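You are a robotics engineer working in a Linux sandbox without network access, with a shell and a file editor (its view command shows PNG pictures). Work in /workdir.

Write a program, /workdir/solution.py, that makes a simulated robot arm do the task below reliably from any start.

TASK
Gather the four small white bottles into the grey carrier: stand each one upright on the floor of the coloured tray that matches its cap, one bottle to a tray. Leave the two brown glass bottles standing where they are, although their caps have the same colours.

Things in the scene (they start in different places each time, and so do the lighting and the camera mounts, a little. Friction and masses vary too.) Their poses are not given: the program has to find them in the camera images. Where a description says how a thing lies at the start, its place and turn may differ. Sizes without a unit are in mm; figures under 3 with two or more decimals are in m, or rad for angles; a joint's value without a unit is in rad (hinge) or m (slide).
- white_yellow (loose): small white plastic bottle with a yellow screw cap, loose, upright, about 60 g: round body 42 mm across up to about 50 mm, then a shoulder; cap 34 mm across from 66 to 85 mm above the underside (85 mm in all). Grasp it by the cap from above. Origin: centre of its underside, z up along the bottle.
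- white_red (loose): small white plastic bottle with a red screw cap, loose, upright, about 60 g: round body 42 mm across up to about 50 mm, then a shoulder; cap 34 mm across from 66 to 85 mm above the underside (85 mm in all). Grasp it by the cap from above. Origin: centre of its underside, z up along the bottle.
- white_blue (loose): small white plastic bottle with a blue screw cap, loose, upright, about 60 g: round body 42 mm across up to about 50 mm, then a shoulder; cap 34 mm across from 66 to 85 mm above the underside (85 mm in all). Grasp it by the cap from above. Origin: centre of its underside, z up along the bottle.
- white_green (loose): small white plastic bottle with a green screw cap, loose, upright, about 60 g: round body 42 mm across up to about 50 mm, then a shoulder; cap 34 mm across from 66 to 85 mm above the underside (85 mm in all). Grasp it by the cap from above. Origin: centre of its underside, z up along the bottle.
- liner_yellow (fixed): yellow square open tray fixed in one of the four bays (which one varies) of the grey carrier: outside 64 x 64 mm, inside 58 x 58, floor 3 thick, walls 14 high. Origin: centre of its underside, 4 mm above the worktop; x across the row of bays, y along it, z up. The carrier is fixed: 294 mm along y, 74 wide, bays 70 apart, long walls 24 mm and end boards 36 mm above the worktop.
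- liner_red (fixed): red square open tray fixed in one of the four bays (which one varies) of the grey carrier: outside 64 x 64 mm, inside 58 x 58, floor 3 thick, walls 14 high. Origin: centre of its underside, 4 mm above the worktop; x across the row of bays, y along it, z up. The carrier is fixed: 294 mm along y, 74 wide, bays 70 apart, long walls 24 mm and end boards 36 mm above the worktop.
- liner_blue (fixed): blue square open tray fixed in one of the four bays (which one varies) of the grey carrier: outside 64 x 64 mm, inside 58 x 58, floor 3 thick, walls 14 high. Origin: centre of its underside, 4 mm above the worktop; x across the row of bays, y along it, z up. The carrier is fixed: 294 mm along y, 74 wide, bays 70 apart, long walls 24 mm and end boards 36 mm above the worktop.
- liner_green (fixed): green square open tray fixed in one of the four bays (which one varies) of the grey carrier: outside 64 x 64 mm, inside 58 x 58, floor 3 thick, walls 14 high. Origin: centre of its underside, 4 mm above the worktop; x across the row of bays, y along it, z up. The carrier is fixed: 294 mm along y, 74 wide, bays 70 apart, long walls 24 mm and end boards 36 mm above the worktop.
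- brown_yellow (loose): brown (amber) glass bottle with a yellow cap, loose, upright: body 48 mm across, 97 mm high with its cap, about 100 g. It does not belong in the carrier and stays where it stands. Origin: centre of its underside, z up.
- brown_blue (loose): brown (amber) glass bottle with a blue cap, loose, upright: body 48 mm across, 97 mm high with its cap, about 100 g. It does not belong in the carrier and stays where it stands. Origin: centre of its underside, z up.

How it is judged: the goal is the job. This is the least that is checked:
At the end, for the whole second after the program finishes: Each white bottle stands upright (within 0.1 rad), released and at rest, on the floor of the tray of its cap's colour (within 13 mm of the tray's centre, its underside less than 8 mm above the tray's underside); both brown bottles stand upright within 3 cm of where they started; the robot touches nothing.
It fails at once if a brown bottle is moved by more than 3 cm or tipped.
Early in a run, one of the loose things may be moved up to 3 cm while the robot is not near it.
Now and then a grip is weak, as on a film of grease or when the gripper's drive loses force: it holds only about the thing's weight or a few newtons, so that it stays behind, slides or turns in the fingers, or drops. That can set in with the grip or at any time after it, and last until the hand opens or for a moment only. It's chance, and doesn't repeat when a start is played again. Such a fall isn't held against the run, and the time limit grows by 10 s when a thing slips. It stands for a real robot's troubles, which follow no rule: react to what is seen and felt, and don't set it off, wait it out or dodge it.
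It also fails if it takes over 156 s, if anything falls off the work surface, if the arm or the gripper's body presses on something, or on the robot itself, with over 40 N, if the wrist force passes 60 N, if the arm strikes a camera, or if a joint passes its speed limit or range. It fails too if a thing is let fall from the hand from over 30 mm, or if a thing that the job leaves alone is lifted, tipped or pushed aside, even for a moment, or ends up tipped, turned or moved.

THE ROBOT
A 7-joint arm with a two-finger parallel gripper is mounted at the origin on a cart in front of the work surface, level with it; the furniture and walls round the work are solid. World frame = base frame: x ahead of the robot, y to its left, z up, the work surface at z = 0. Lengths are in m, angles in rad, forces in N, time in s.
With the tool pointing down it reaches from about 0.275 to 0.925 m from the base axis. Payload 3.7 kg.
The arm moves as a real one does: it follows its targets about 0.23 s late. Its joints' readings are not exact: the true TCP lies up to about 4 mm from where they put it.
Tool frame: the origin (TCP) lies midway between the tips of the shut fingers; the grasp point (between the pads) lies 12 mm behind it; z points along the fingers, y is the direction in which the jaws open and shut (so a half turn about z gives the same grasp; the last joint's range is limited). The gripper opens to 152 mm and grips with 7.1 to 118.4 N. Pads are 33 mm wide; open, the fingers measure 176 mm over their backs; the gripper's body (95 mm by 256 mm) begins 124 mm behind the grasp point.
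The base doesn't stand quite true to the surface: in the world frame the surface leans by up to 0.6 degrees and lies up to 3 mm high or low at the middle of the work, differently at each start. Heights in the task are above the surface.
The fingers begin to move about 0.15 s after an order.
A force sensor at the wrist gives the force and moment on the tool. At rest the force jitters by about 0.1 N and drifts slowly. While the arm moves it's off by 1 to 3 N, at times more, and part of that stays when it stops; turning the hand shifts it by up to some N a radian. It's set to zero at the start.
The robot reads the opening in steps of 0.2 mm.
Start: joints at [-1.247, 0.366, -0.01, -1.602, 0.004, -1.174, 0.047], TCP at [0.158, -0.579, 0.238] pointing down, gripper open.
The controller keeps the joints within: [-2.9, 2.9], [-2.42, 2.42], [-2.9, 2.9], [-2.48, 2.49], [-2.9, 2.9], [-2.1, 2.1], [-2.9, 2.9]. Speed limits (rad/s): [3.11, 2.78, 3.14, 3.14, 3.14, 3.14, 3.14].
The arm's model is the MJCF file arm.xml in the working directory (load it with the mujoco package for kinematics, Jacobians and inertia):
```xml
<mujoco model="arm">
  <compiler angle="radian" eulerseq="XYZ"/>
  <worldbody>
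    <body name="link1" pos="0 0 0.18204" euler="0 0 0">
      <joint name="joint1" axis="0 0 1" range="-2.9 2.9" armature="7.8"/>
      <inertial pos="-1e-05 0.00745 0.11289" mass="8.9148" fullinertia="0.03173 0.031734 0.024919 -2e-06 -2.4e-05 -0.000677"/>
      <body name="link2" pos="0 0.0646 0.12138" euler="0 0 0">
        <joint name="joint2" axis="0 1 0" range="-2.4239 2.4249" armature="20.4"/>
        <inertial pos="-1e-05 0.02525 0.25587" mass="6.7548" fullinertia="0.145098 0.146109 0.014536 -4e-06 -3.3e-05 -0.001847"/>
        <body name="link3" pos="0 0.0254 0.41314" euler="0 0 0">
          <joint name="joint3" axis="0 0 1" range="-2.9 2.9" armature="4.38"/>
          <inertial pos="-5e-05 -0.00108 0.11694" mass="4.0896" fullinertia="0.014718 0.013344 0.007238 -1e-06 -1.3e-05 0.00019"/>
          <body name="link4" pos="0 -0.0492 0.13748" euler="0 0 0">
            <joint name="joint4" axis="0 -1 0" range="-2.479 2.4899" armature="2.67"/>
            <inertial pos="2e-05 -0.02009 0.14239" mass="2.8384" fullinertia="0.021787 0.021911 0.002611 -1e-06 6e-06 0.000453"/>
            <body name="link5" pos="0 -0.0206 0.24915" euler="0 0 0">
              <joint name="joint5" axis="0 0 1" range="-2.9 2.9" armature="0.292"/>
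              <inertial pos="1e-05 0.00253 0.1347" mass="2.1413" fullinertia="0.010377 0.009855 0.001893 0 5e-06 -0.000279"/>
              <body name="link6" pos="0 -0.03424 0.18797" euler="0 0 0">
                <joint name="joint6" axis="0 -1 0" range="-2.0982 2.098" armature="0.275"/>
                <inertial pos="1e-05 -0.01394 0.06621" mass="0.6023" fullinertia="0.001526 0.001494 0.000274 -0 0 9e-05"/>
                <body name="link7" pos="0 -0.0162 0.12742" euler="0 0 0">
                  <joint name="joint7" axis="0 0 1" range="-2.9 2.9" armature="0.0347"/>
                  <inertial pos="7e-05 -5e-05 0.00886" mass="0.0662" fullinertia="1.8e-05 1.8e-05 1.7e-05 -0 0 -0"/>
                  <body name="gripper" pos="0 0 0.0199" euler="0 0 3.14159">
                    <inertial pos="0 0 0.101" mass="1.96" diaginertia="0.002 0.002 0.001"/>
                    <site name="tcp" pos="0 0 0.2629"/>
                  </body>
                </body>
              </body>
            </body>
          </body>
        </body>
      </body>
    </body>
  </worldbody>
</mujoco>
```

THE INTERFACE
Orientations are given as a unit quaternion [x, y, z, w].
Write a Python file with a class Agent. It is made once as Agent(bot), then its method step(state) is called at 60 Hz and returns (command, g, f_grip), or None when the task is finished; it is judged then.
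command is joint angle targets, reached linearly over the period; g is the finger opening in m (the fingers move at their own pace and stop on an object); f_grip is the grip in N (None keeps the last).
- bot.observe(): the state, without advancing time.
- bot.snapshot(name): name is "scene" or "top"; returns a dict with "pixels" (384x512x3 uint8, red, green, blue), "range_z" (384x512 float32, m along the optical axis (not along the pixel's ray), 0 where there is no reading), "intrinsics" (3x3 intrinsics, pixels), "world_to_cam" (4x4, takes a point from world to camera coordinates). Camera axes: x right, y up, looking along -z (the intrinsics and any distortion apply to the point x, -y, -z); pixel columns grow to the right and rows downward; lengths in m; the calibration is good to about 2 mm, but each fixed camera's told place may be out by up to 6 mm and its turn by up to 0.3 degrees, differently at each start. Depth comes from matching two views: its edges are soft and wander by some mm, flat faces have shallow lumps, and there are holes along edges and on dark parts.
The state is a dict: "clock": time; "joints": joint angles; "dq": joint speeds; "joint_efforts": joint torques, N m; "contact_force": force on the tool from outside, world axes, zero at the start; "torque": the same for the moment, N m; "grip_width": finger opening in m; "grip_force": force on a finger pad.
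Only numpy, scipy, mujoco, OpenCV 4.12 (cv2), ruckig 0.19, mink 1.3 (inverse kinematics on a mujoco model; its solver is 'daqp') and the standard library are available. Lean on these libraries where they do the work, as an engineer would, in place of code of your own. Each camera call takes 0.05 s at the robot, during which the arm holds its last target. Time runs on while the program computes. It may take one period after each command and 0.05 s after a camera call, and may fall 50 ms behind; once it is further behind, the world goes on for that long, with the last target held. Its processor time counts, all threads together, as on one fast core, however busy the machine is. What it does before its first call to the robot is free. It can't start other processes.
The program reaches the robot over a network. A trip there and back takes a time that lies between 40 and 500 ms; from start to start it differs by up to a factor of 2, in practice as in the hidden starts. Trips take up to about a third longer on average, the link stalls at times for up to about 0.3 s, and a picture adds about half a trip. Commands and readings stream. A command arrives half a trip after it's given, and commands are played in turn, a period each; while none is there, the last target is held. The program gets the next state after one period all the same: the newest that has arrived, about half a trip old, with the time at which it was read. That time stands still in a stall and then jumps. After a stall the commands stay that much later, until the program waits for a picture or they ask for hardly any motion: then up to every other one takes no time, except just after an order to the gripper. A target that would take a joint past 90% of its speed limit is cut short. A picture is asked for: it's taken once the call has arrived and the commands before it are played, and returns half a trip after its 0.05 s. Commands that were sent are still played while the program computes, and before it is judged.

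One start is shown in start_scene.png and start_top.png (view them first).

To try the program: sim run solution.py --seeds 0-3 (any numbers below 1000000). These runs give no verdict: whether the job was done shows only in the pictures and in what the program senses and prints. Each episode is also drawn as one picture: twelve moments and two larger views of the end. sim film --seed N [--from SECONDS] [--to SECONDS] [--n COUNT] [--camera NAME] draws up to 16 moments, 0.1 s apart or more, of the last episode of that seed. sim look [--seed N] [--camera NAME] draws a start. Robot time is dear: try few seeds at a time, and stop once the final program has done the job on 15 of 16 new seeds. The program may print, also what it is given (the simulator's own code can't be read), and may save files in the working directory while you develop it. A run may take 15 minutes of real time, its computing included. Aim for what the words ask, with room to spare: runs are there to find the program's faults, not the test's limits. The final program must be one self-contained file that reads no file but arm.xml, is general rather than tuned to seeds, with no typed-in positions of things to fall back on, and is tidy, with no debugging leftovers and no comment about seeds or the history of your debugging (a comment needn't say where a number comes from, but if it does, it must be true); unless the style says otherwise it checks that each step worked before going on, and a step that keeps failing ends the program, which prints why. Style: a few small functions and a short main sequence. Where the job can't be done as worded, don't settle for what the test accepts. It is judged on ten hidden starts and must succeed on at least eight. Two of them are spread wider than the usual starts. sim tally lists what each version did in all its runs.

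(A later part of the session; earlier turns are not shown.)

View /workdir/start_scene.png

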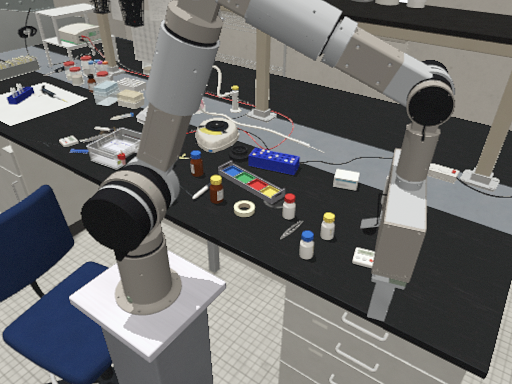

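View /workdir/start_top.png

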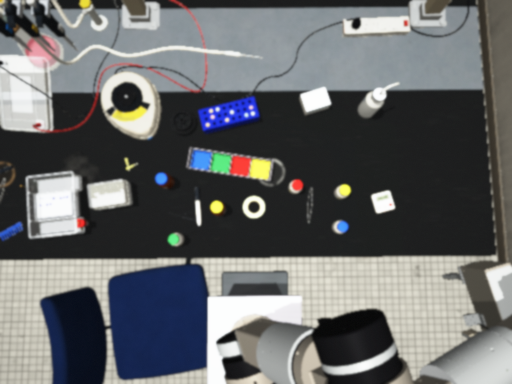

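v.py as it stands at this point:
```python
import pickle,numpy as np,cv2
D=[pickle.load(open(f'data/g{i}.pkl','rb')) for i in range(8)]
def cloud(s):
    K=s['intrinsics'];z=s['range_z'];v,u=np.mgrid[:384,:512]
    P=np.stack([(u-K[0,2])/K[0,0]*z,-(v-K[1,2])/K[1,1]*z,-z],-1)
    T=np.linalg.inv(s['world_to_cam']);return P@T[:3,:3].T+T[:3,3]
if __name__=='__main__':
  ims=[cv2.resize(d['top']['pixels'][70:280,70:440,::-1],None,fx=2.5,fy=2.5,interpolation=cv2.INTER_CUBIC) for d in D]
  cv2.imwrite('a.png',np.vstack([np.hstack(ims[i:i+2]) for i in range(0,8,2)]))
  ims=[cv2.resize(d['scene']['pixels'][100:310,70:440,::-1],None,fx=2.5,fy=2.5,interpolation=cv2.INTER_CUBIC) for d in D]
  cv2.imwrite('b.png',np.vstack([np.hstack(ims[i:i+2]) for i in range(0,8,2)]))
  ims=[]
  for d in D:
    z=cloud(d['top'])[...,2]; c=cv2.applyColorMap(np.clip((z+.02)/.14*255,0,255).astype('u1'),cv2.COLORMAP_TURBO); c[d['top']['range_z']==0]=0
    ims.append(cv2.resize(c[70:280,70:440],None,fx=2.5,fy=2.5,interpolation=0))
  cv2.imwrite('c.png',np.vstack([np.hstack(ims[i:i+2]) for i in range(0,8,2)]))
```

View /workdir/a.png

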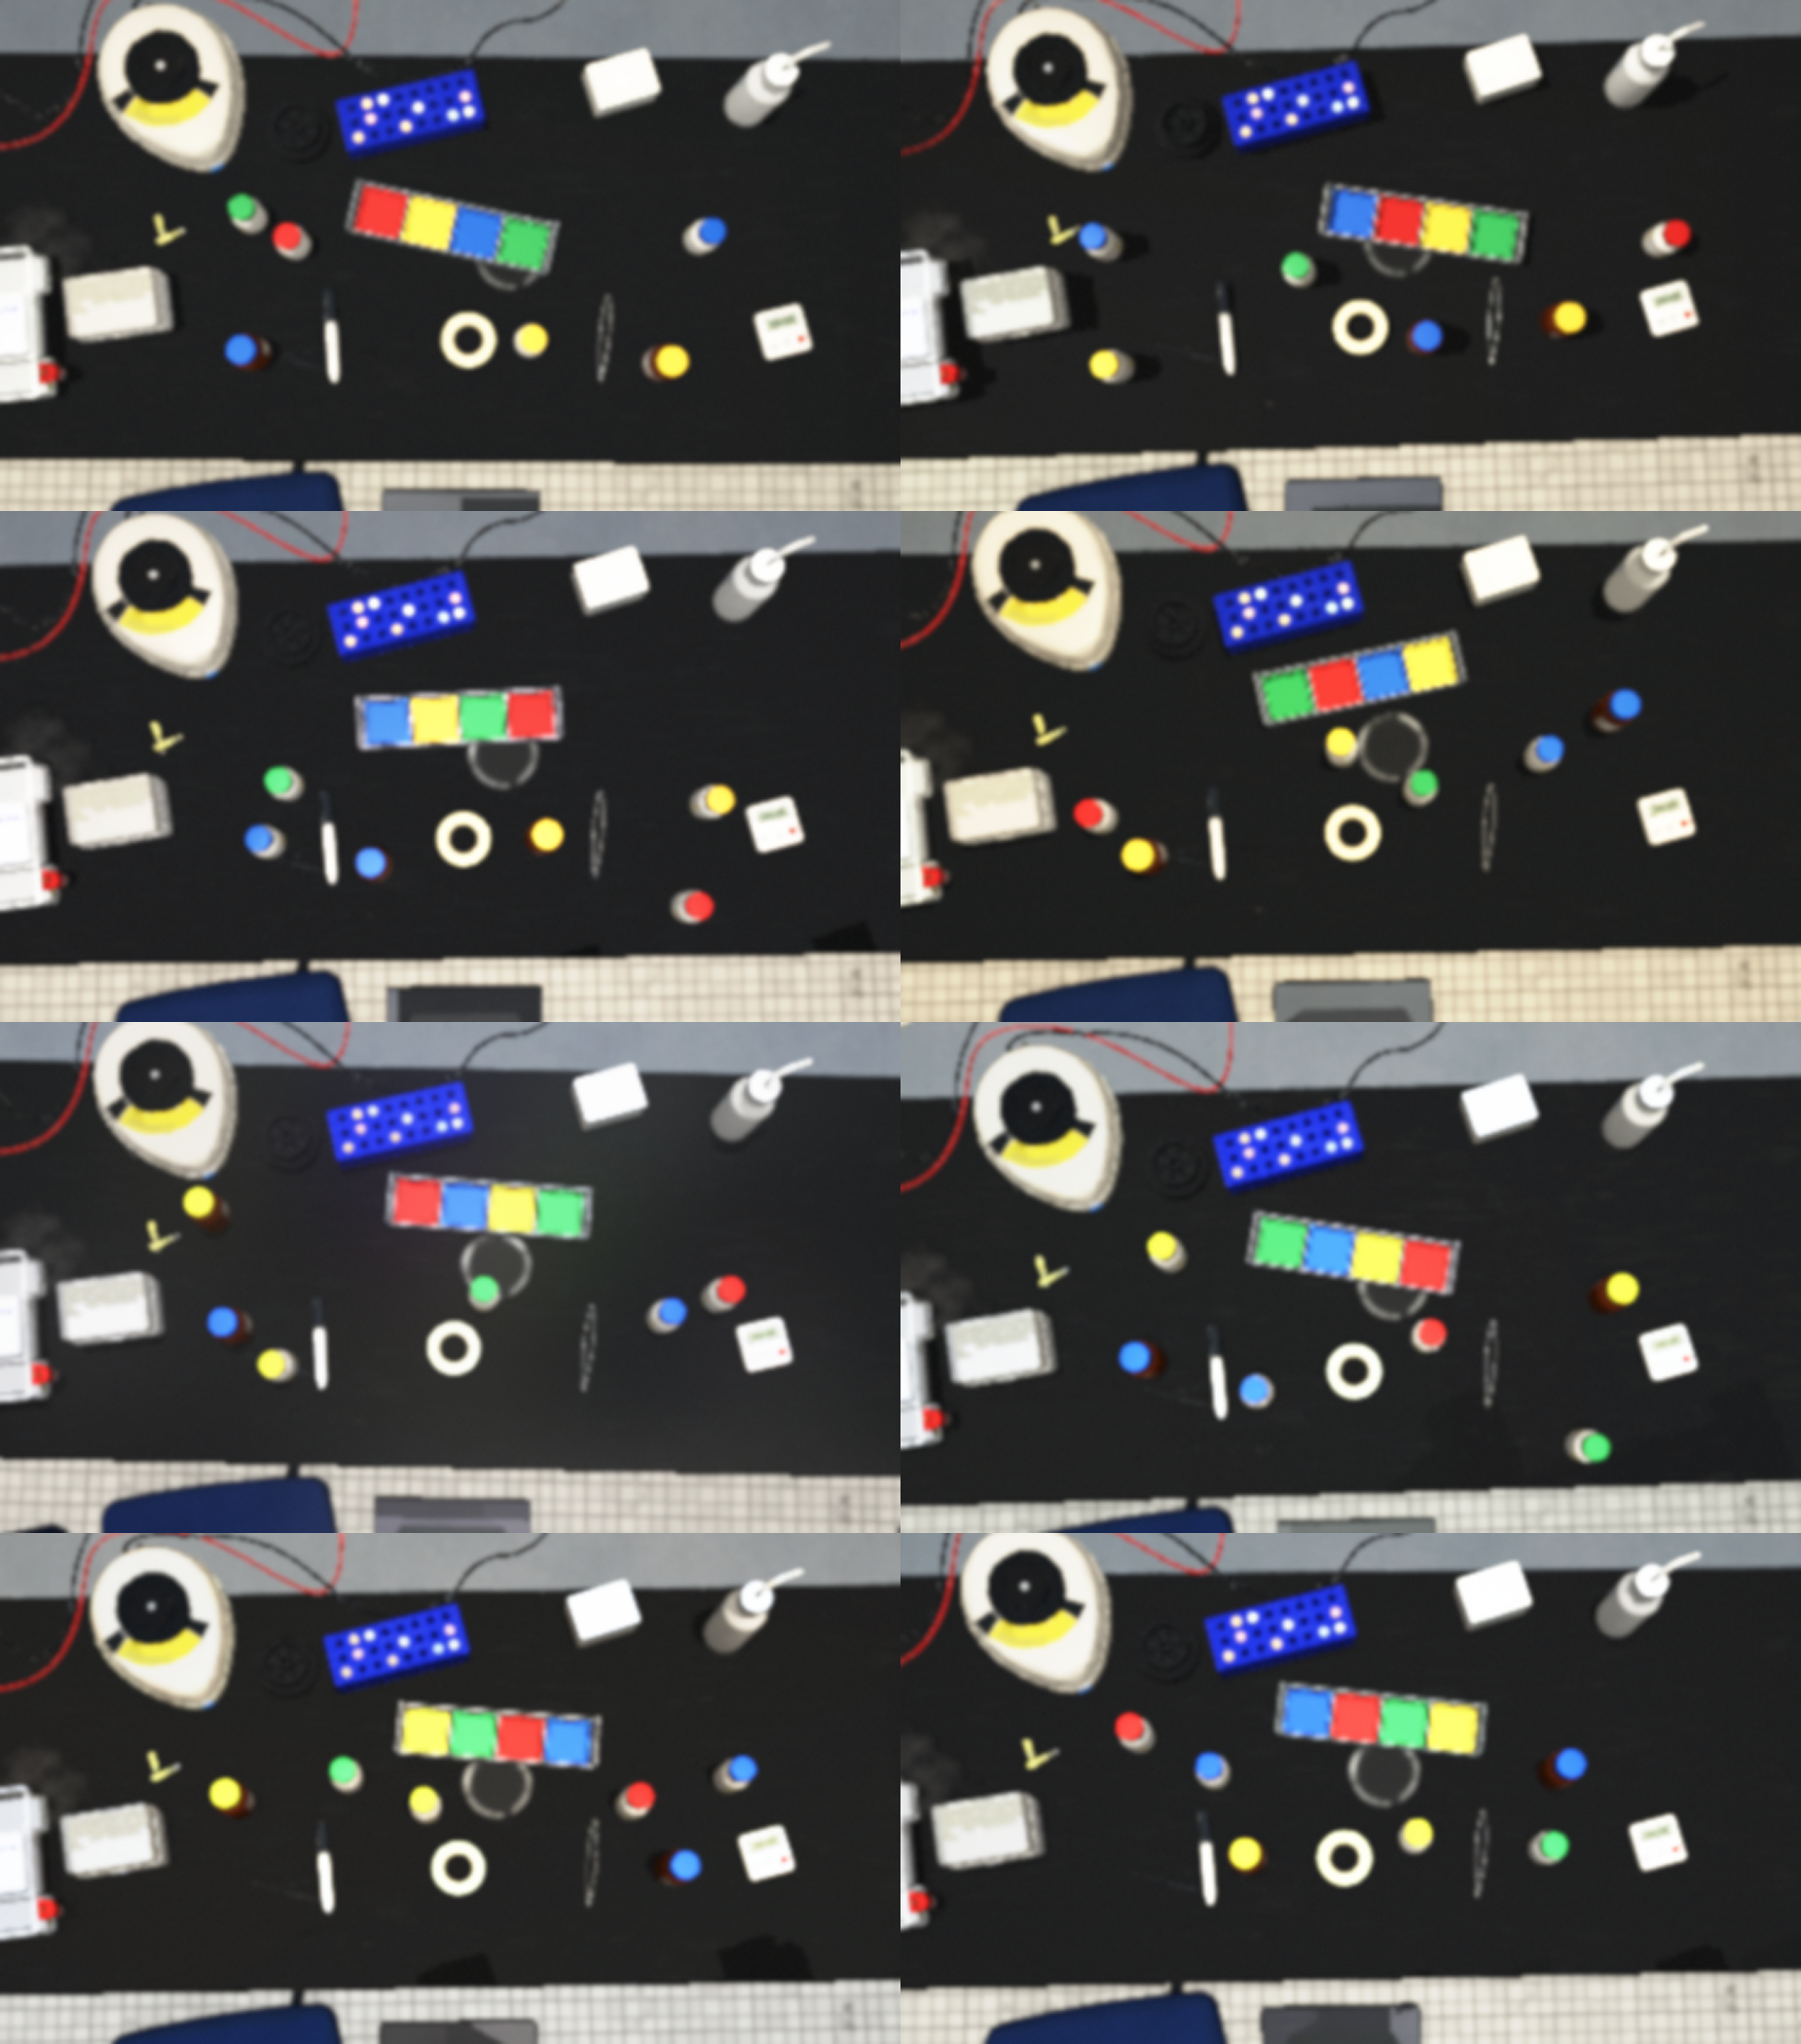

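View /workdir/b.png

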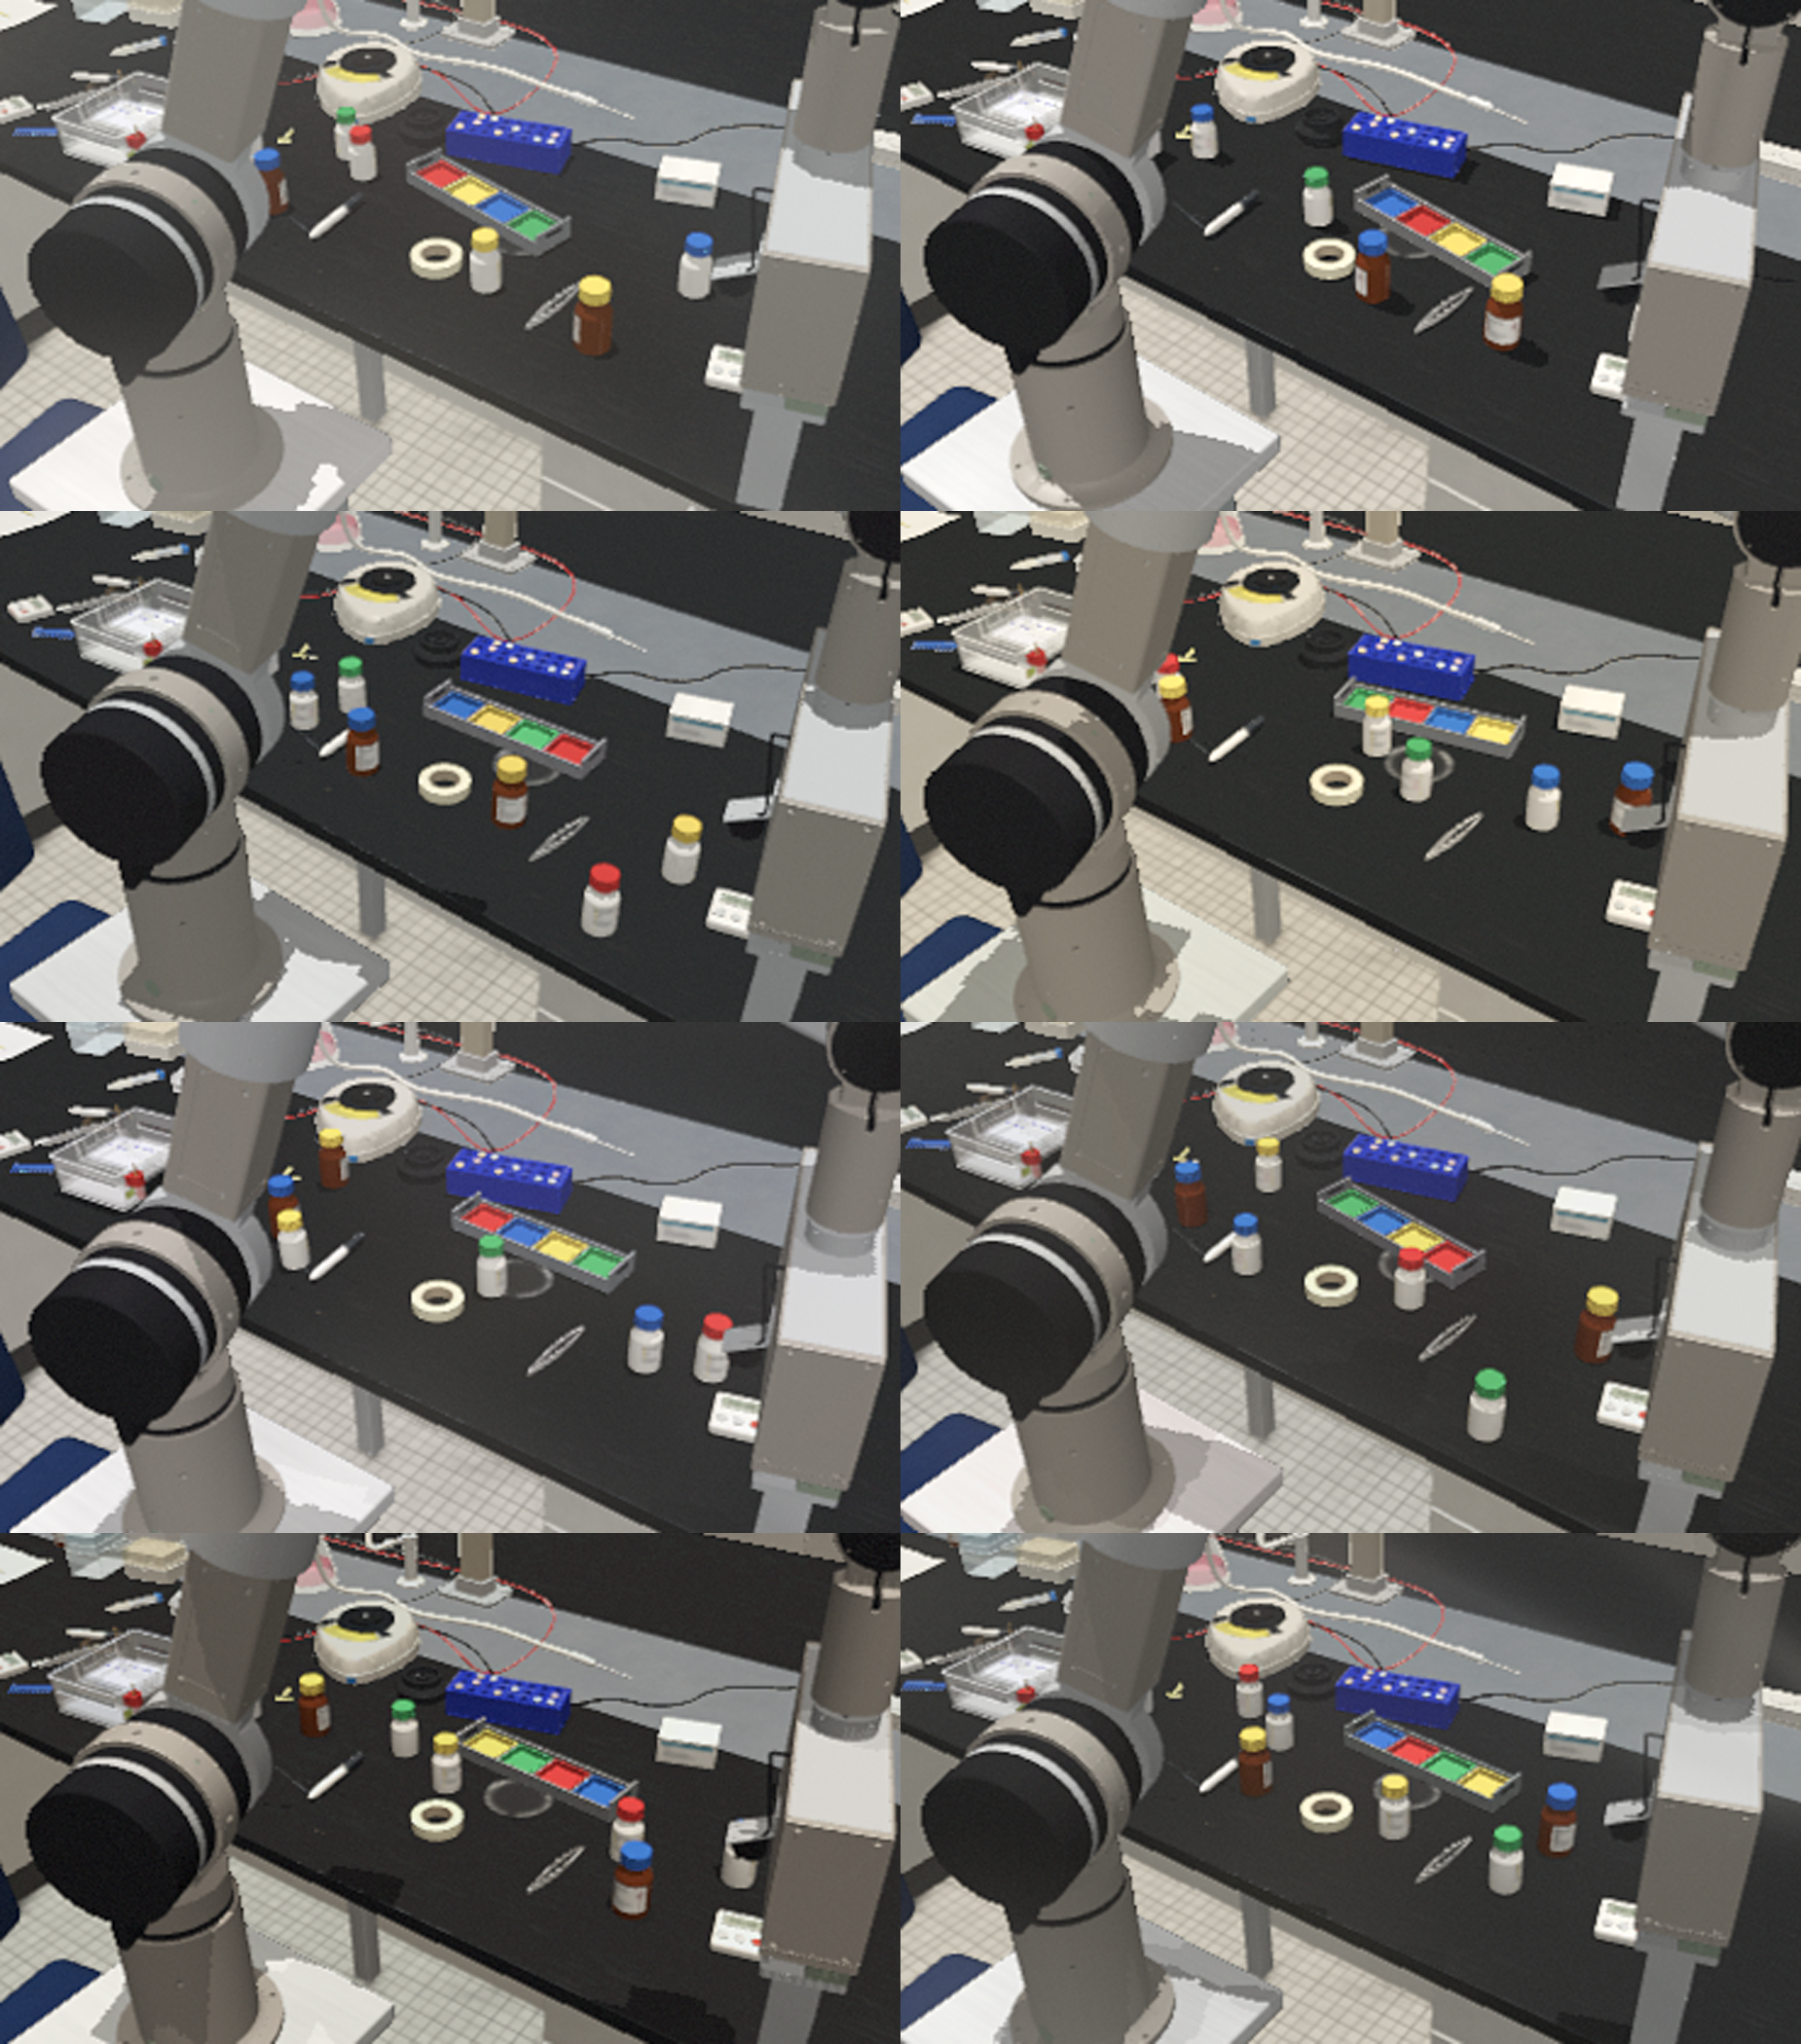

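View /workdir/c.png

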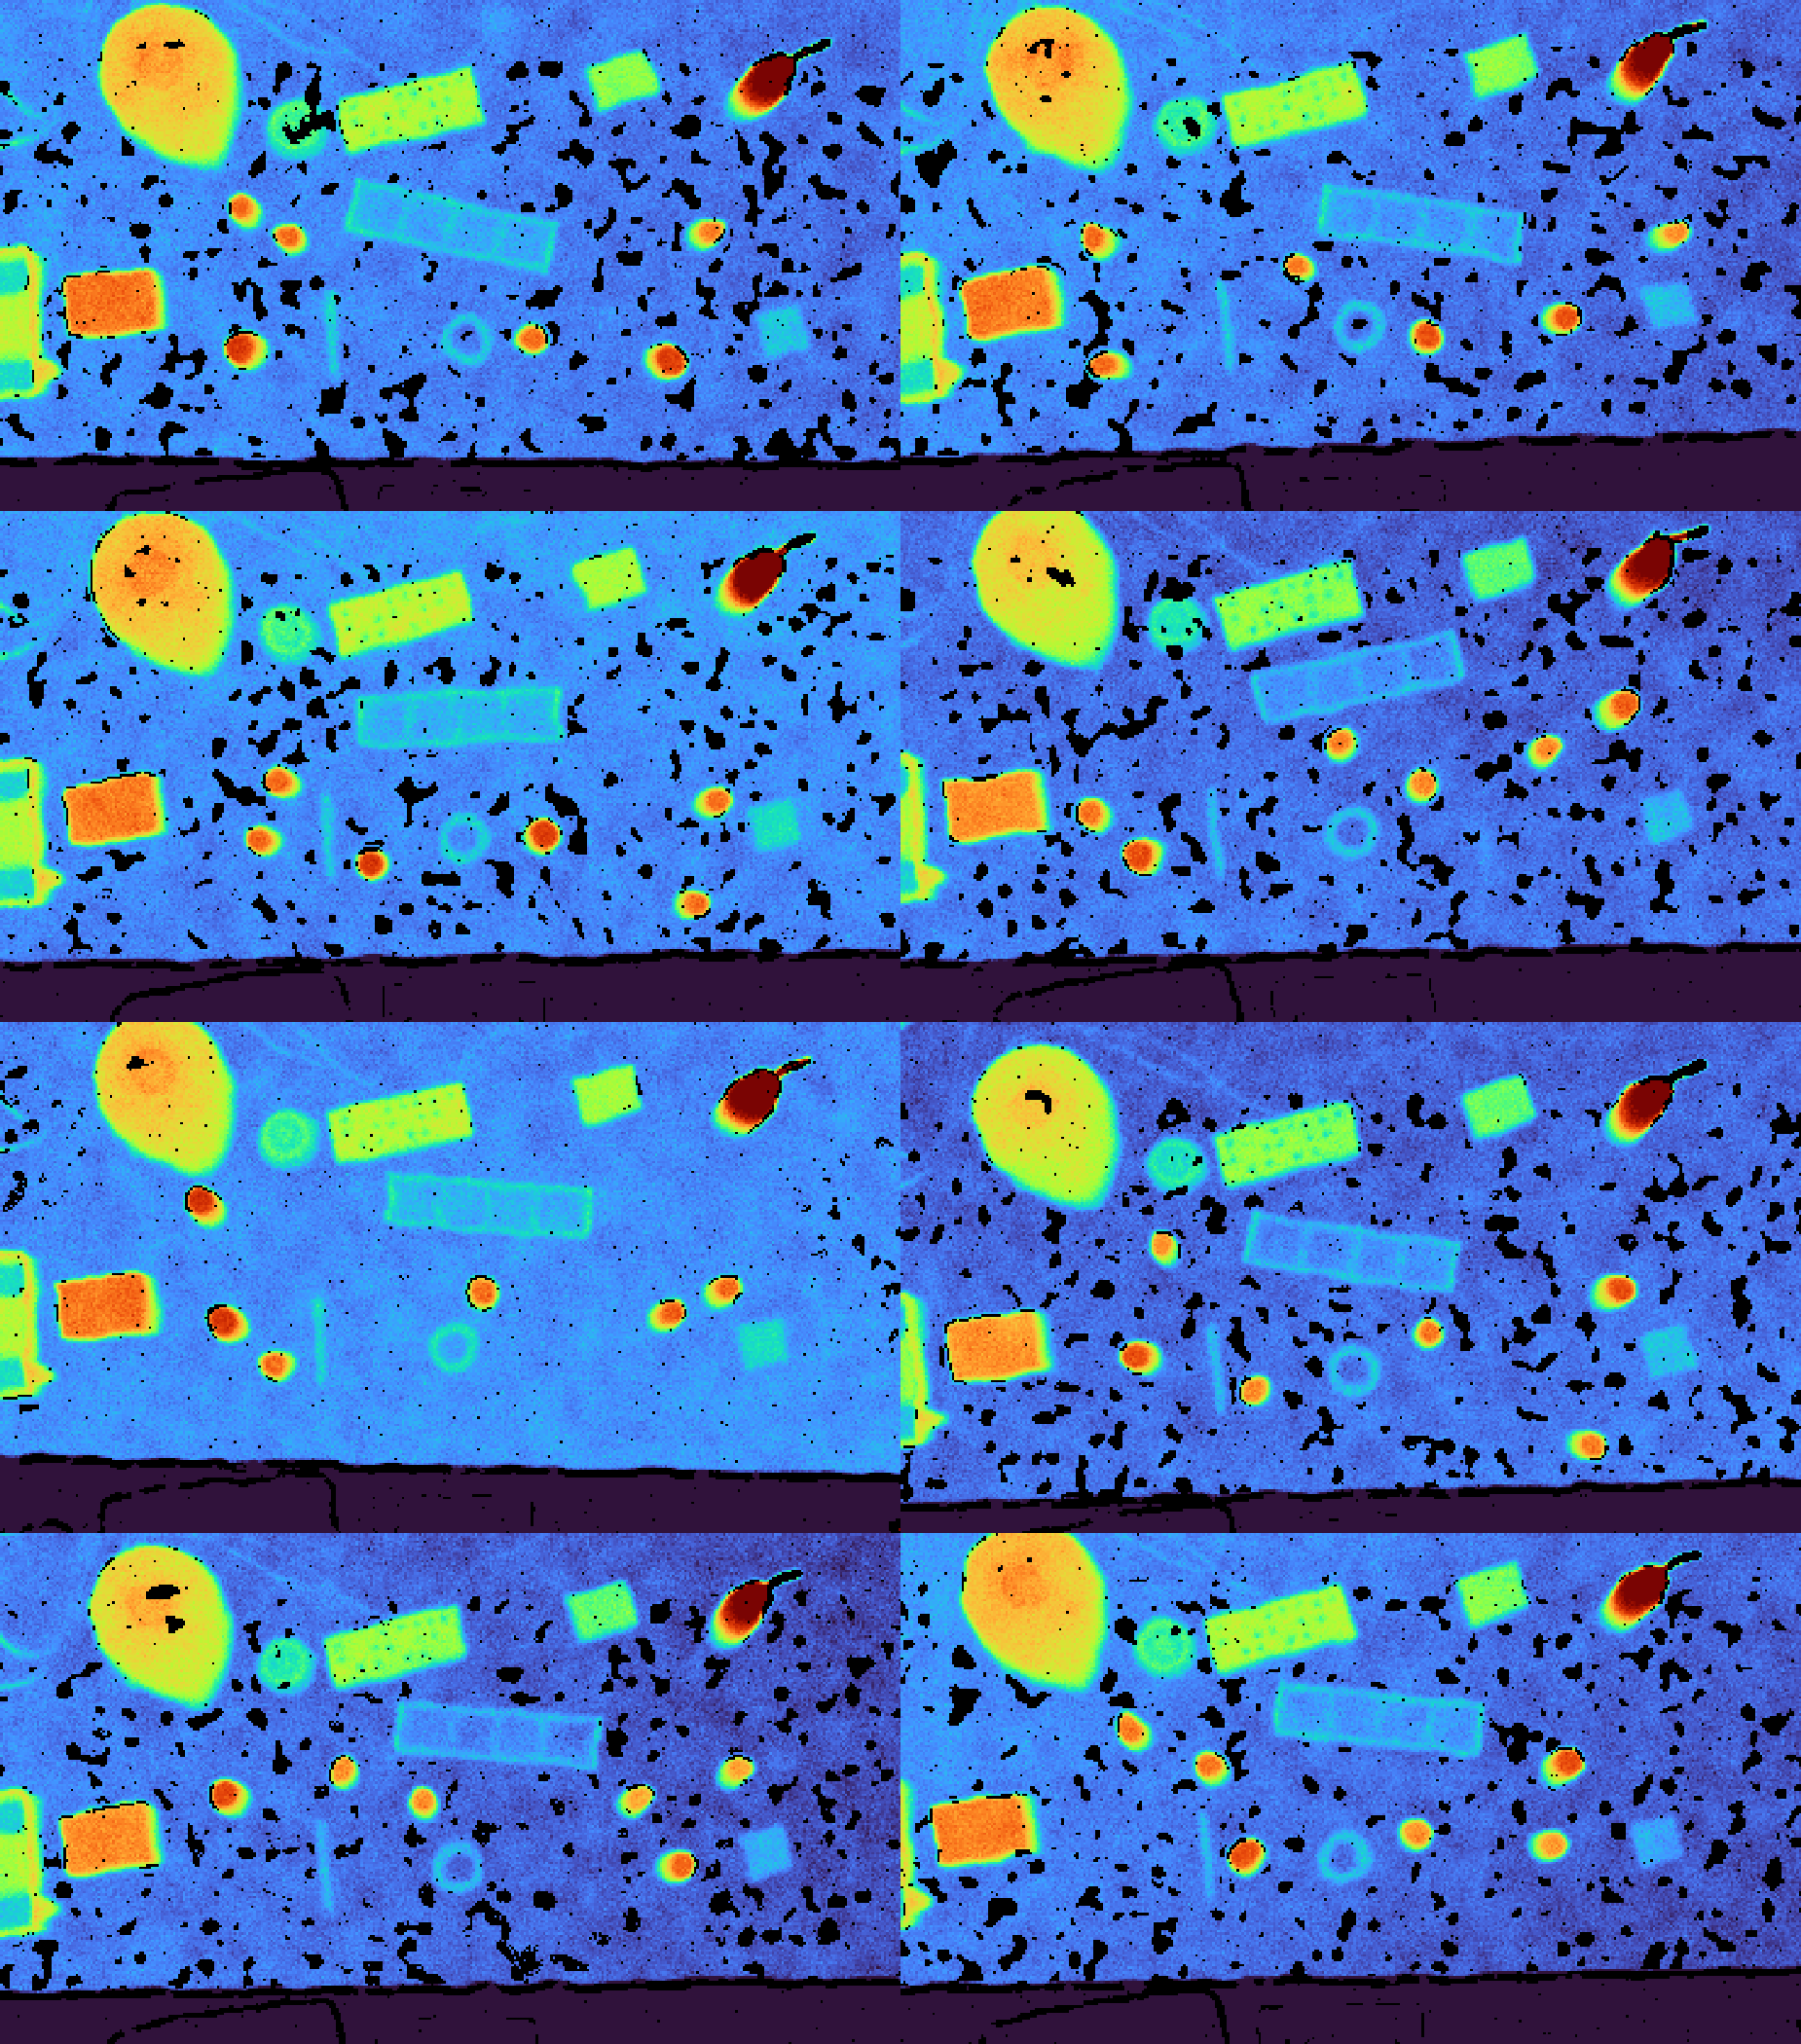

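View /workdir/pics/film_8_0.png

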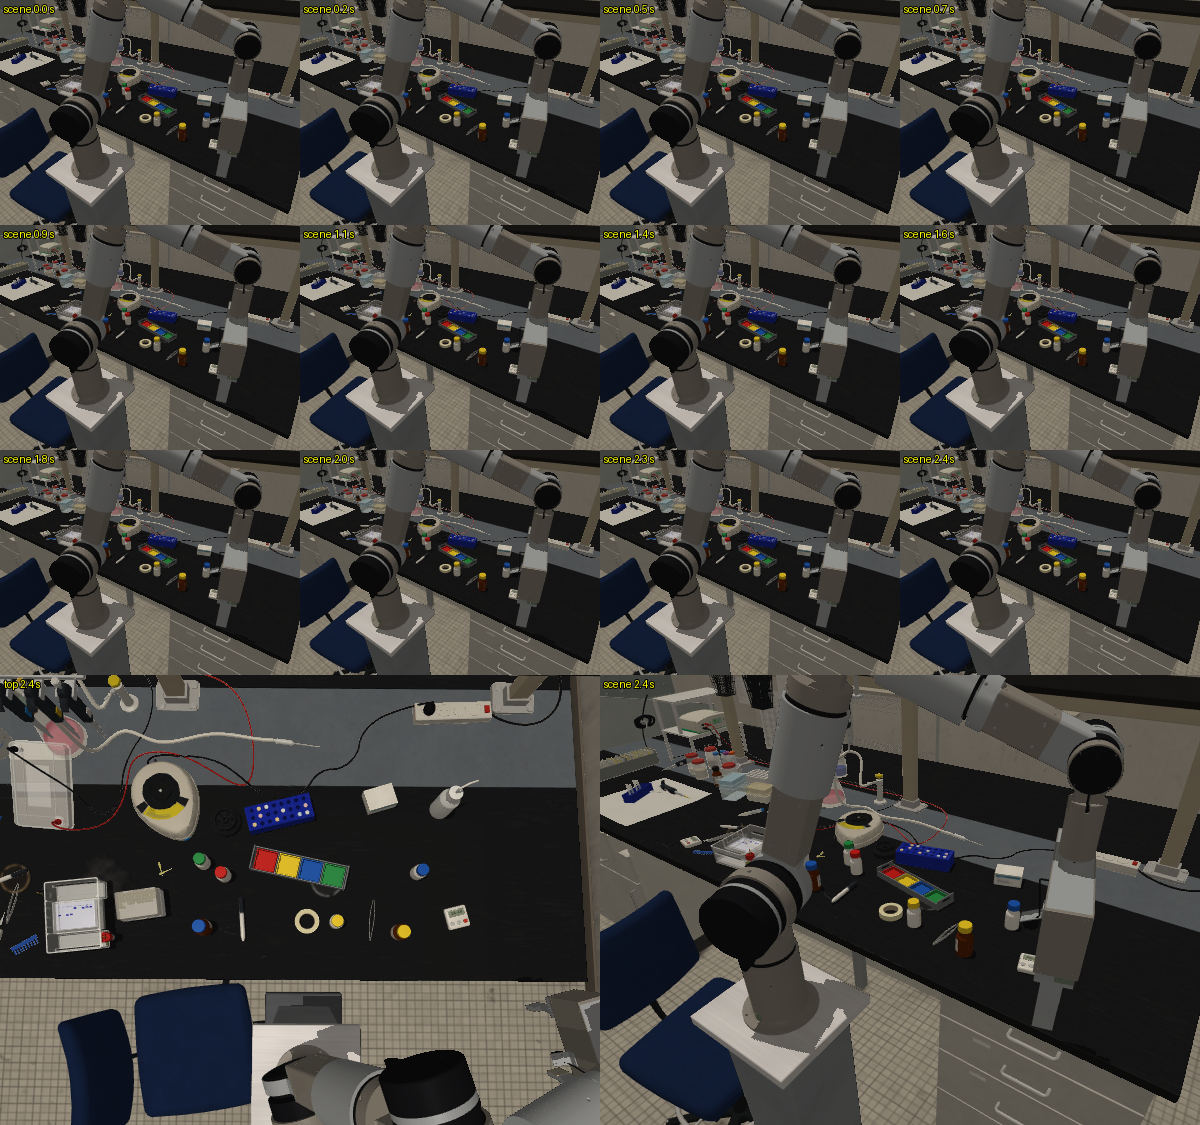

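```bash
cd /workdir; cat > p.py <<'E'
from v import *
np.set_printoptions(precision=1,suppress=True,linewidth=160)
H={'red':0,'yellow':28,'green':67,'blue':108}
def plane(P,ok):
    m=ok&(abs(P[...,2])<.02)&(P[...,0]>.3)&(P[...,0]<.8)&(abs(P[...,1])<.5); p=P[m]
    A=np.c_[p[:,:2],np.ones(len(p))];k=np.ones(len(p),bool)
    for t in (.008,.005,.004,.004):
        c=np.linalg.lstsq(A[k],p[k,2],rcond=None)[0];k=abs(A@c-p[:,2])<t
    return c,np.std((A@c-p[:,2])[k])
for i,d in enumerate(D):
  for cam in ['top','top2','scene']:
    if cam=='top2' and i>1: continue
    s=d[cam];P=cloud(s);ok=s['range_z']>0;c,sd=plane(P,ok);h=P[...,2]-P[...,:2]@c[:2]-c[2]
    print(i,cam,'plane',c*1000,round(sd*1000,1),'mid',round(1000*(c[0]*.5+c[2]),1))
    hsv=cv2.cvtColor(s['pixels'],cv2.COLOR_RGB2HSV).astype(int)
    for n,h0 in H.items():
        m=(abs((hsv[...,0]-h0+90)%180-90)<12)&(hsv[...,1]>90)&(hsv[...,2]>110)
        N,L,st,ce=cv2.connectedComponentsWithStats(m.astype('u1'))
        for k in range(1,N):
            mm=(L==k)&ok
            if mm.sum()<30: continue
            p=np.median(P[mm],0)
            if np.hypot(*p[:2])>.9: continue
            if i<3 or (cam=='top' and np.median(h[mm])>.04): print('   ',n,st[k,4],st[k,2:4],p[:2]*1000,np.percentile(h[mm],[25,50,75])*1000,np.median(hsv[mm],0))
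E
python p.py
```

```text
0 top plane [-0.5  6.3  3. ] 2.1 mid 2.8
    red 385 [23 22] [643.9 127.8] [ 7.  10.  13.6] [  1. 194. 249.]
    red 115 [12 12] [597.6 251. ] [57.3 75.3 82.5] [  1.  189.  242.5]
    red 68 [9 9] [408.3 582.2] [44.5 55.9 58.7] [  1.  188.5 201. ]
    yellow 322 [35 16] [780.2 424. ] [61.7 64.1 66.4] [ 28. 166. 242.]
    yellow 380 [23 23] [628.8  57.1] [ 6.8  9.8 12.9] [ 29. 156. 254.]
    yellow 65 [10 13] [614.7 446. ] [-0.4  2.5  5.6] [ 27. 102. 181.]
    yellow 114 [11 12] [455.5 -87.7] [67.5 80.8 85.4] [ 29. 151. 254.]
    yellow 159 [14 14] [ 425.7 -270.4] [79.8 93.5 97.5] [ 28.  172.5 252. ]
    green 95 [11 10] [636.8 312.8] [69.8 77.2 83.5] [ 66.  155.  206.5]
    green 342 [22 22] [598.1 -80.3] [ 7.6 10.1 13.1] [ 67. 159. 213.]
    blue 1083 [61 34] [784.3  77.9] [40.6 45.8 49.4] [117. 211. 192.]
    blue 354 [21 22] [614.  -10.2] [ 7.5 10.2 13.1] [108. 192. 238.]
    blue 101 [12 12] [ 606.9 -335.8] [47.2 79.1 83.7] [109.  198.  226.5]
    blue 137 [14 13] [440.4 307.6] [80.9 90.7 95.6] [109. 184. 232.]
0 top2 plane [-0.4  6.1  3. ] 2.1 mid 2.7
    red 386 [23 22] [643.8 127.9] [ 6.9 10.2 13.5] [  1. 194. 249.]
    red 115 [12 12] [596.5 248.5] [65.4 77.6 83.2] [  1. 189. 247.]
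    red 68 [9 9] [408.2 582.2] [45.5 54.5 59.6] [  1. 188. 201.]
    yellow 322 [35 16] [779.6 423.6] [63.2 65.3 66.9] [ 28. 166. 242.]
    yellow 380 [23 23] [629.2  57.2] [ 6.1  8.9 12.3] [ 29. 157. 254.]
    yellow 64 [10 13] [613.9 446. ] [1.8 4.3 6.5] [ 27. 102. 182.]
    yellow 114 [11 12] [458.5 -87.9] [60.9 80.7 84.8] [ 29. 151. 254.]
    yellow 158 [14 14] [ 425.7 -272.8] [69.3 90.9 96.7] [ 28. 176. 249.]
    green 95 [11 10] [636.5 315.1] [67.5 80.  83.6] [ 66.  155.5 207. ]
    green 343 [22 22] [598.6 -80.3] [ 7.  10.2 13.2] [ 67. 159. 213.]
    blue 1082 [61 34] [784.9  78.1] [41.1 46.3 49.5] [117. 211. 192.]
    blue 354 [21 22] [614.7 -10.2] [ 6.9  9.5 12.6] [108. 192. 238.]
    blue 100 [12 12] [ 606.7 -336.7] [41.4 75.5 83.4] [109. 198. 226.]
    blue 137 [13 13] [440.5 307.7] [78.9 90.6 95.7] [109. 184. 233.]
0 scene plane [-2.6 10.7  6.4] 2.0 mid 5.1
    red 60 [9 8] [588.9 251.4] [63.5 74.2 78.9] [  1. 162. 196.]
    red 38 [8 7] [393.  575.5] [57.9 60.4 63. ] [  1. 141. 160.]
    red 131 [21 11] [655.4 134. ] [ 5.3  7.8 11.4] [  1. 163. 213.]
    yellow 75 [22  7] [775.  420.5] [60.6 62.5 64.4] [ 27.  120.  222.5]
    yellow 141 [21 12] [637.2  64.6] [ 6.1  9.  12.1] [ 25. 124. 237.]
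    yellow 98 [11 11] [447.6 -88.4] [66.9 73.7 79.3] [ 25. 129. 190.]
    yellow 150 [13 13] [ 413.6 -278.1] [82.2 91.  95.1] [ 25. 130. 214.]
    green 42 [8 7] [626.8 311.9] [70.6 74.7 81.2] [ 65.5 113.  161. ]
    green 116 [19 11] [607.5 -68.5] [ 7.6 10.4 14. ] [ 67.  117.  180.5]
    blue 847 [52 26] [753.4  65.4] [20.9 38.1 47.4] [118. 147. 127.]
    blue 80 [11  9] [435.3 303.1] [74.2 86.8 92.5] [110. 149. 152.]
    blue 147 [21 12] [621.4  -8.7] [ 8.5 10.6 13.3] [109. 155. 202.]
    blue 97 [12 11] [ 594.7 -336.1] [72.  78.7 82.9] [108.5 156.  186. ]
    blue 36 [12 10] [-109.4  411.7] [-379.7 -377.1 -373.9] [112.  93. 111.]
1 top plane [ 5.   8.3 -1.4] 2.1 mid 1.1
    red 356 [20 22] [616.8 -59.4] [ 5.1  7.9 12. ] [  1. 204. 241.]
    red 109 [12 12] [ 573.5 -444.4] [59.4 77.  83.7] [  1. 211. 228.]
    red 60 [8 9] [408.9 581. ] [54.8 59.6 62.3] [  1. 202. 208.]
    yellow 304 [34 15] [780.1 424.1] [60.4 63.  64.8] [ 28. 166. 246.]
    yellow 381 [22 21] [ 603.9 -129.7] [ 6.6 10.3 14. ] [ 28.  171.  252.5]
    yellow 55 [ 9 11] [612.9 447.6] [1.8 3.7 5.8] [ 28. 110. 177.]
    yellow 152 [14 13] [ 459.1 -284.8] [50.7 82.9 94.5] [ 27.  184.5 247. ]
    yellow 122 [13 12] [414.6 355.9] [68.3 78.8 84.7] [ 29. 147. 252.]
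    green 330 [20 20] [ 590.9 -198.6] [ 6.5  9.3 13.4] [ 66.  164.  203.5]
    green 89 [12 10] [545.2  85.5] [67.2 78.3 83.9] [ 66. 144. 224.]
    blue 1029 [60 35] [786.1  82. ] [40.3 44.8 48.2] [117. 213. 188.]
    blue 330 [20 21] [629.6   9.6] [ 5.2  8.2 11.6] [109.  187.  235.5]
    blue 106 [12 12] [594.7 372.4] [65.7 78.5 84.2] [108. 165. 236.]
    blue 119 [12 13] [441.1 -90.1] [78.8 90.5 94.2] [109. 184. 232.]
1 top2 plane [ 4.7  8.  -1.4] 2.1 mid 1.0
    red 355 [20 22] [616.7 -59.4] [ 5.   8.1 11.9] [  1. 204. 241.]
    red 108 [12 12] [ 574.  -447.1] [48.4 73.1 82. ] [  1. 211. 225.]
    red 60 [8 9] [408.9 581.9] [54.1 58.6 60.8] [  1.  202.  208.5]
    yellow 304 [34 15] [779.8 424. ] [61.1 63.5 65.9] [ 28. 166. 246.]
    yellow 382 [22 22] [ 603.3 -129.7] [ 7.1 10.4 13.8] [ 28.  171.  252.5]
    yellow 55 [ 9 11] [614. 447.] [1.1 3.5 6.4] [ 28. 110. 177.]
    yellow 151 [14 13] [ 460.  -286.9] [53.9 78.7 92.4] [ 26. 187. 245.]
    yellow 121 [13 12] [413.5 357.6] [60.9 75.2 83.7] [ 29. 149. 251.]
    green 330 [20 20] [ 591.  -199.2] [ 6.   9.4 12.7] [ 66. 164. 204.]
    green 90 [12 10] [544.8  88. ] [66.8 77.7 83. ] [ 66.  143.  222.5]
    blue 1031 [60 35] [786.2  81.8] [39.7 44.9 48.3] [117. 213. 188.]
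    blue 327 [20 20] [629.7   9.5] [ 4.7  8.2 12. ] [109. 187. 235.]
    blue 106 [12 12] [595.2 372.9] [65.3 78.5 83.1] [109. 165. 234.]
    blue 118 [12 13] [441.1 -90.2] [73.2 88.7 94.4] [109. 184. 231.]
1 scene plane [ 9.  12.8 -6.3] 2.0 mid -1.8
    red 43 [8 7] [394.5 587.5] [54.6 58.1 60.1] [  1. 177. 158.]
    red 161 [22 13] [621.1 -48.1] [ 6.8  9.8 14.2] [  1. 175. 198.]
    yellow 78 [21  7] [776.2 433.1] [58.2 59.4 61.1] [ 26.  124.5 228.5]
    yellow 175 [23 14] [ 612.9 -116.7] [ 5.1  8.3 11.9] [ 25.  130.  235.5]
    yellow 145 [14 13] [ 446.4 -284.6] [84.7 93.3 97.7] [ 25. 134. 234.]
    green 68 [10  9] [534.2  92.9] [65.9 75.5 81.3] [ 67.  125.  161.5]
    green 133 [20 13] [ 596.7 -184.5] [ 8.3 10.8 13.6] [ 67. 125. 186.]
    blue 56 [9 7] [579.1 371. ] [71.4 77.3 81. ] [109. 168. 148.]
    blue 823 [51 27] [753.5  79.7] [20.7 37.9 46.9] [116. 184. 130.]
    blue 137 [21 12] [631.8  19.4] [10.5 12.5 15.7] [109. 169. 197.]
    blue 114 [12 11] [428.6 -88.1] [84.5 92.2 97.2] [109.  168.  186.5]
2 top plane [ 9.4 -0.4  0.2] 2.1 mid 4.9
    red 356 [20 21] [ 634.2 -107.4] [ 5.8  8.8 12.2] [  1. 185. 251.]
    red 66 [9 9] [402.3 573.5] [46.9 55.7 61.1] [  1. 192. 212.]
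    red 117 [13 13] [ 357.1 -325.3] [44.5 78.  82.5] [  1. 183. 244.]
    yellow 312 [35 16] [772.1 419.2] [60.7 63.  65.2] [ 28.  164.5 244. ]
    yellow 344 [20 21] [631.   34.7] [ 5.6  8.1 11.6] [ 29. 134. 255.]
    yellow 56 [ 8 13] [609.1 439.8] [-0.7  2.1  3.5] [ 27. 101. 183.]
    yellow 118 [12 13] [ 500.  -361.4] [39.7 75.7 82.2] [ 27. 151. 252.]
    yellow 156 [14 14] [ 453.9 -117.8] [64.7 86.9 94.1] [ 29. 146. 254.]
    green 317 [19 19] [633.6 -36.1] [ 6.7  8.8 12.2] [ 69. 143. 242.]
    green 100 [12 11] [534.7 251. ] [73.9 81.2 83.8] [ 68.  138.  234.5]
    blue 1093 [61 35] [778.3  74.8] [37.6 44.1 48.2] [117. 211. 203.]
    blue 335 [20 21] [628.4 102.8] [ 5.1  8.2 11.6] [107. 164. 247.]
    blue 102 [12 11] [454.6 277.4] [65.1 80.1 84.7] [108. 168. 236.]
    blue 133 [13 13] [416.8 120.6] [70.1 88.5 96.4] [106. 142. 248.]
2 scene plane [12.2  1.1 -8.5] 2.0 mid -2.4
    red 40 [8 7] [389.7 578.1] [56.9 60.5 63.4] [  1.  179.5 139. ]
    red 144 [20 12] [641.9 -93.5] [ 9.9 12.  15. ] [  1. 176. 213.]
    red 132 [13 13] [ 348.4 -320.8] [72.  78.7 84.2] [  1. 177. 192.]
    yellow 77 [21  7] [768.1 419.8] [62.4 65.  66.1] [ 27. 127. 217.]
    yellow 142 [21 12] [639.6  40.7] [10.  12.2 15.4] [ 24. 135. 229.]
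    yellow 126 [13 12] [ 449.7 -114.3] [72.8 84.1 91.2] [ 24. 140. 164.]
    yellow 122 [13 12] [ 492.5 -356.5] [68.9 76.  83.5] [ 24. 138. 187.]
    green 62 [10  8] [528.1 253.3] [71.3 76.  81.1] [ 67.  128.  157.5]
    green 136 [21 12] [644.  -26.1] [ 7.2  9.6 13.8] [ 67. 126. 196.]
    blue 670 [52 28] [752.  81.] [20.  39.4 48.7] [116. 183. 138.]
    blue 64 [10  8] [450.4 281.2] [66.5 72.9 79.2] [108.  170.5 142.5]
    blue 124 [21 11] [640.2 117.5] [ 7.7 10.9 14.5] [108.  171.  190.5]
    blue 79 [11  9] [412.3 125.7] [83.8 89.4 93.7] [108.  171.5 185.5]
3 top plane [-8.2  3.3  3.5] 2.1 mid -0.6
    red 123 [12 13] [481.1 363.3] [69.6 81.4 86. ] [  1. 201. 248.]
    red 71 [9 9] [399.3 587.4] [45.1 57.8 62. ] [  2. 190. 218.]
    yellow 343 [37 16] [770.7 431.8] [60.6 62.5 64.5] [ 28. 168. 246.]
    yellow 118 [12 12] [571.7  20.1] [63.8 78.4 85.3] [ 29. 156. 253.]
    yellow 159 [15 14] [423.3 294.3] [74.9 88.9 94. ] [ 28. 175. 252.]
    green 93 [11 11] [513.6 -89.4] [76.2 82.1 84.8] [ 65. 158. 215.]
    blue 1093 [61 35] [777.2  88.7] [40.7 45.5 48.4] [117. 210. 186.]
    blue 128 [12 13] [ 615.3 -366.6] [85.2 90.9 93.9] [107. 186. 236.]
    blue 104 [12 11] [ 559.2 -265.6] [54.8 77.6 84.1] [108.  180.  234.5]
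3 scene plane [-4.3  3.7  2.3] 1.9 mid 0.2
4 top plane [-4.8 -0.2  8.8] 2.1 mid 6.4
    red 113 [12 12] [ 543.3 -385.7] [39.7 72.9 82.1] [  1.  183.  244.5]
    red 65 [ 8 10] [403.6 579.7] [46.9 55.  58.6] [  1. 184. 228.]
    yellow 306 [34 15] [773.8 423. ] [60.8 62.7 64.9] [ 28. 160. 236.]
    yellow 148 [14 14] [646.3 354.9] [77.8 90.  96.3] [ 30. 159. 246.]
    yellow 114 [12 13] [424.2 251. ] [48.5 75.3 81.1] [ 30. 143. 247.]
    green 92 [11 11] [535.5 -41.4] [74.2 79.5 82.8] [ 69. 130. 242.]
    blue 1149 [61 34] [781.4  79.1] [39.7 45.5 49.3] [118. 200. 228.]
    blue 108 [12 12] [ 509.3 -306. ] [66.1 78.7 84.6] [108. 172. 245.]
    blue 138 [13 13] [479.  314.9] [82.1 90.8 94.7] [108. 175. 246.]
4 scene plane [-1.9  2.1  8.5] 2.0 mid 7.5
5 top plane [-7.9 -1.6  3.2] 2.1 mid -0.8
    red 109 [12 11] [ 496.  -105.1] [48.8 75.  85.7] [  2. 173. 249.]
    red 68 [9 9] [400.2 584.3] [37.1 55.5 61.6] [  1. 196. 230.]
    yellow 315 [35 16] [770.2 424.3] [61.6 64.4 66.6] [ 29.  165.5 237. ]
    yellow 114 [13 12] [628.1 260.4] [57.2 72.  82.8] [ 30. 158. 249.]
    yellow 150 [14 14] [ 546.5 -365.9] [58.9 84.6 93.8] [ 30. 170. 246.]
    green 105 [12 12] [ 334.8 -319.8] [51.2 80.2 84.6] [ 67. 154. 233.]
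    blue 1177 [62 36] [775.7  82. ] [40.1 45.6 49. ] [117. 213. 225.]
    blue 141 [14 13] [475. 297.] [72.  88.2 94.8] [106. 180. 247.]
    blue 111 [12 12] [427.8 138.1] [66.9 78.8 83.8] [104. 157. 252.]
5 scene plane [-7.7 -1.9  6.5] 2.0 mid 2.7
6 top plane [-0.   8.7 -2.4] 2.1 mid -2.5
    red 114 [12 12] [ 544.3 -257.3] [58.8 77.2 81.3] [  2. 186. 249.]
    red 67 [9 9] [405.  581.5] [41.3 53.6 57.7] [  1. 197. 230.]
    yellow 289 [34 15] [774.8 422.5] [60.6 62.8 64.9] [ 29. 164. 238.]
    yellow 148 [14 14] [558.9 320.2] [71.6 88.7 95.3] [ 30.  160.5 248.5]
    yellow 105 [12 11] [546.9  48.5] [59.1 75.7 82.3] [ 30. 138. 249.]
    green 93 [11 10] [589.9 157.9] [71.4 79.5 82.7] [ 68. 127. 247.]
    blue 1103 [60 34] [779.3  78.4] [41.4 46.4 50. ] [117. 211. 218.]
    blue 104 [12 11] [ 581.8 -402.4] [50.4 77.8 82.9] [107. 176. 246.]
    blue 135 [13 13] [ 446.6 -312.8] [51.5 87.  94.3] [106.5 171.  247.5]
6 scene plane [ 1.7  6.9 -1.6] 2.0 mid -0.7
7 top plane [11.7 10.1 -7.2] 2.1 mid -1.4
    red 118 [12 12] [637.2 291.7] [58.6 78.2 81.8] [  1. 181. 250.]
    red 66 [9 9] [403.5 581.1] [47.3 57.9 61.4] [  1.  199.5 219.5]
    yellow 324 [36 16] [775.5 425.9] [61.8 63.5 65.6] [ 29. 162. 244.]
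    yellow 119 [12 12] [ 488.1 -100.4] [64.7 79.  83.3] [ 30. 137. 252.]
    yellow 159 [14 14] [457.9 132.3] [75.9 90.6 95.2] [ 30.  152.5 251.5]
    green 105 [12 12] [ 466.3 -287.7] [65.3 80.  84.1] [ 68. 143. 238.]
    blue 1169 [62 36] [783.1  81.5] [40.3 46.1 49.7] [117. 214. 218.]
    blue 137 [13 13] [ 576.6 -308.4] [78.8 93.5 97.8] [108. 189. 248.]
    blue 106 [11 11] [581.3 183.5] [67.9 80.5 84.8] [107.  174.5 250.5]
7 scene plane [ 5.1  9.9 -0.9] 2.0 mid 1.6
```

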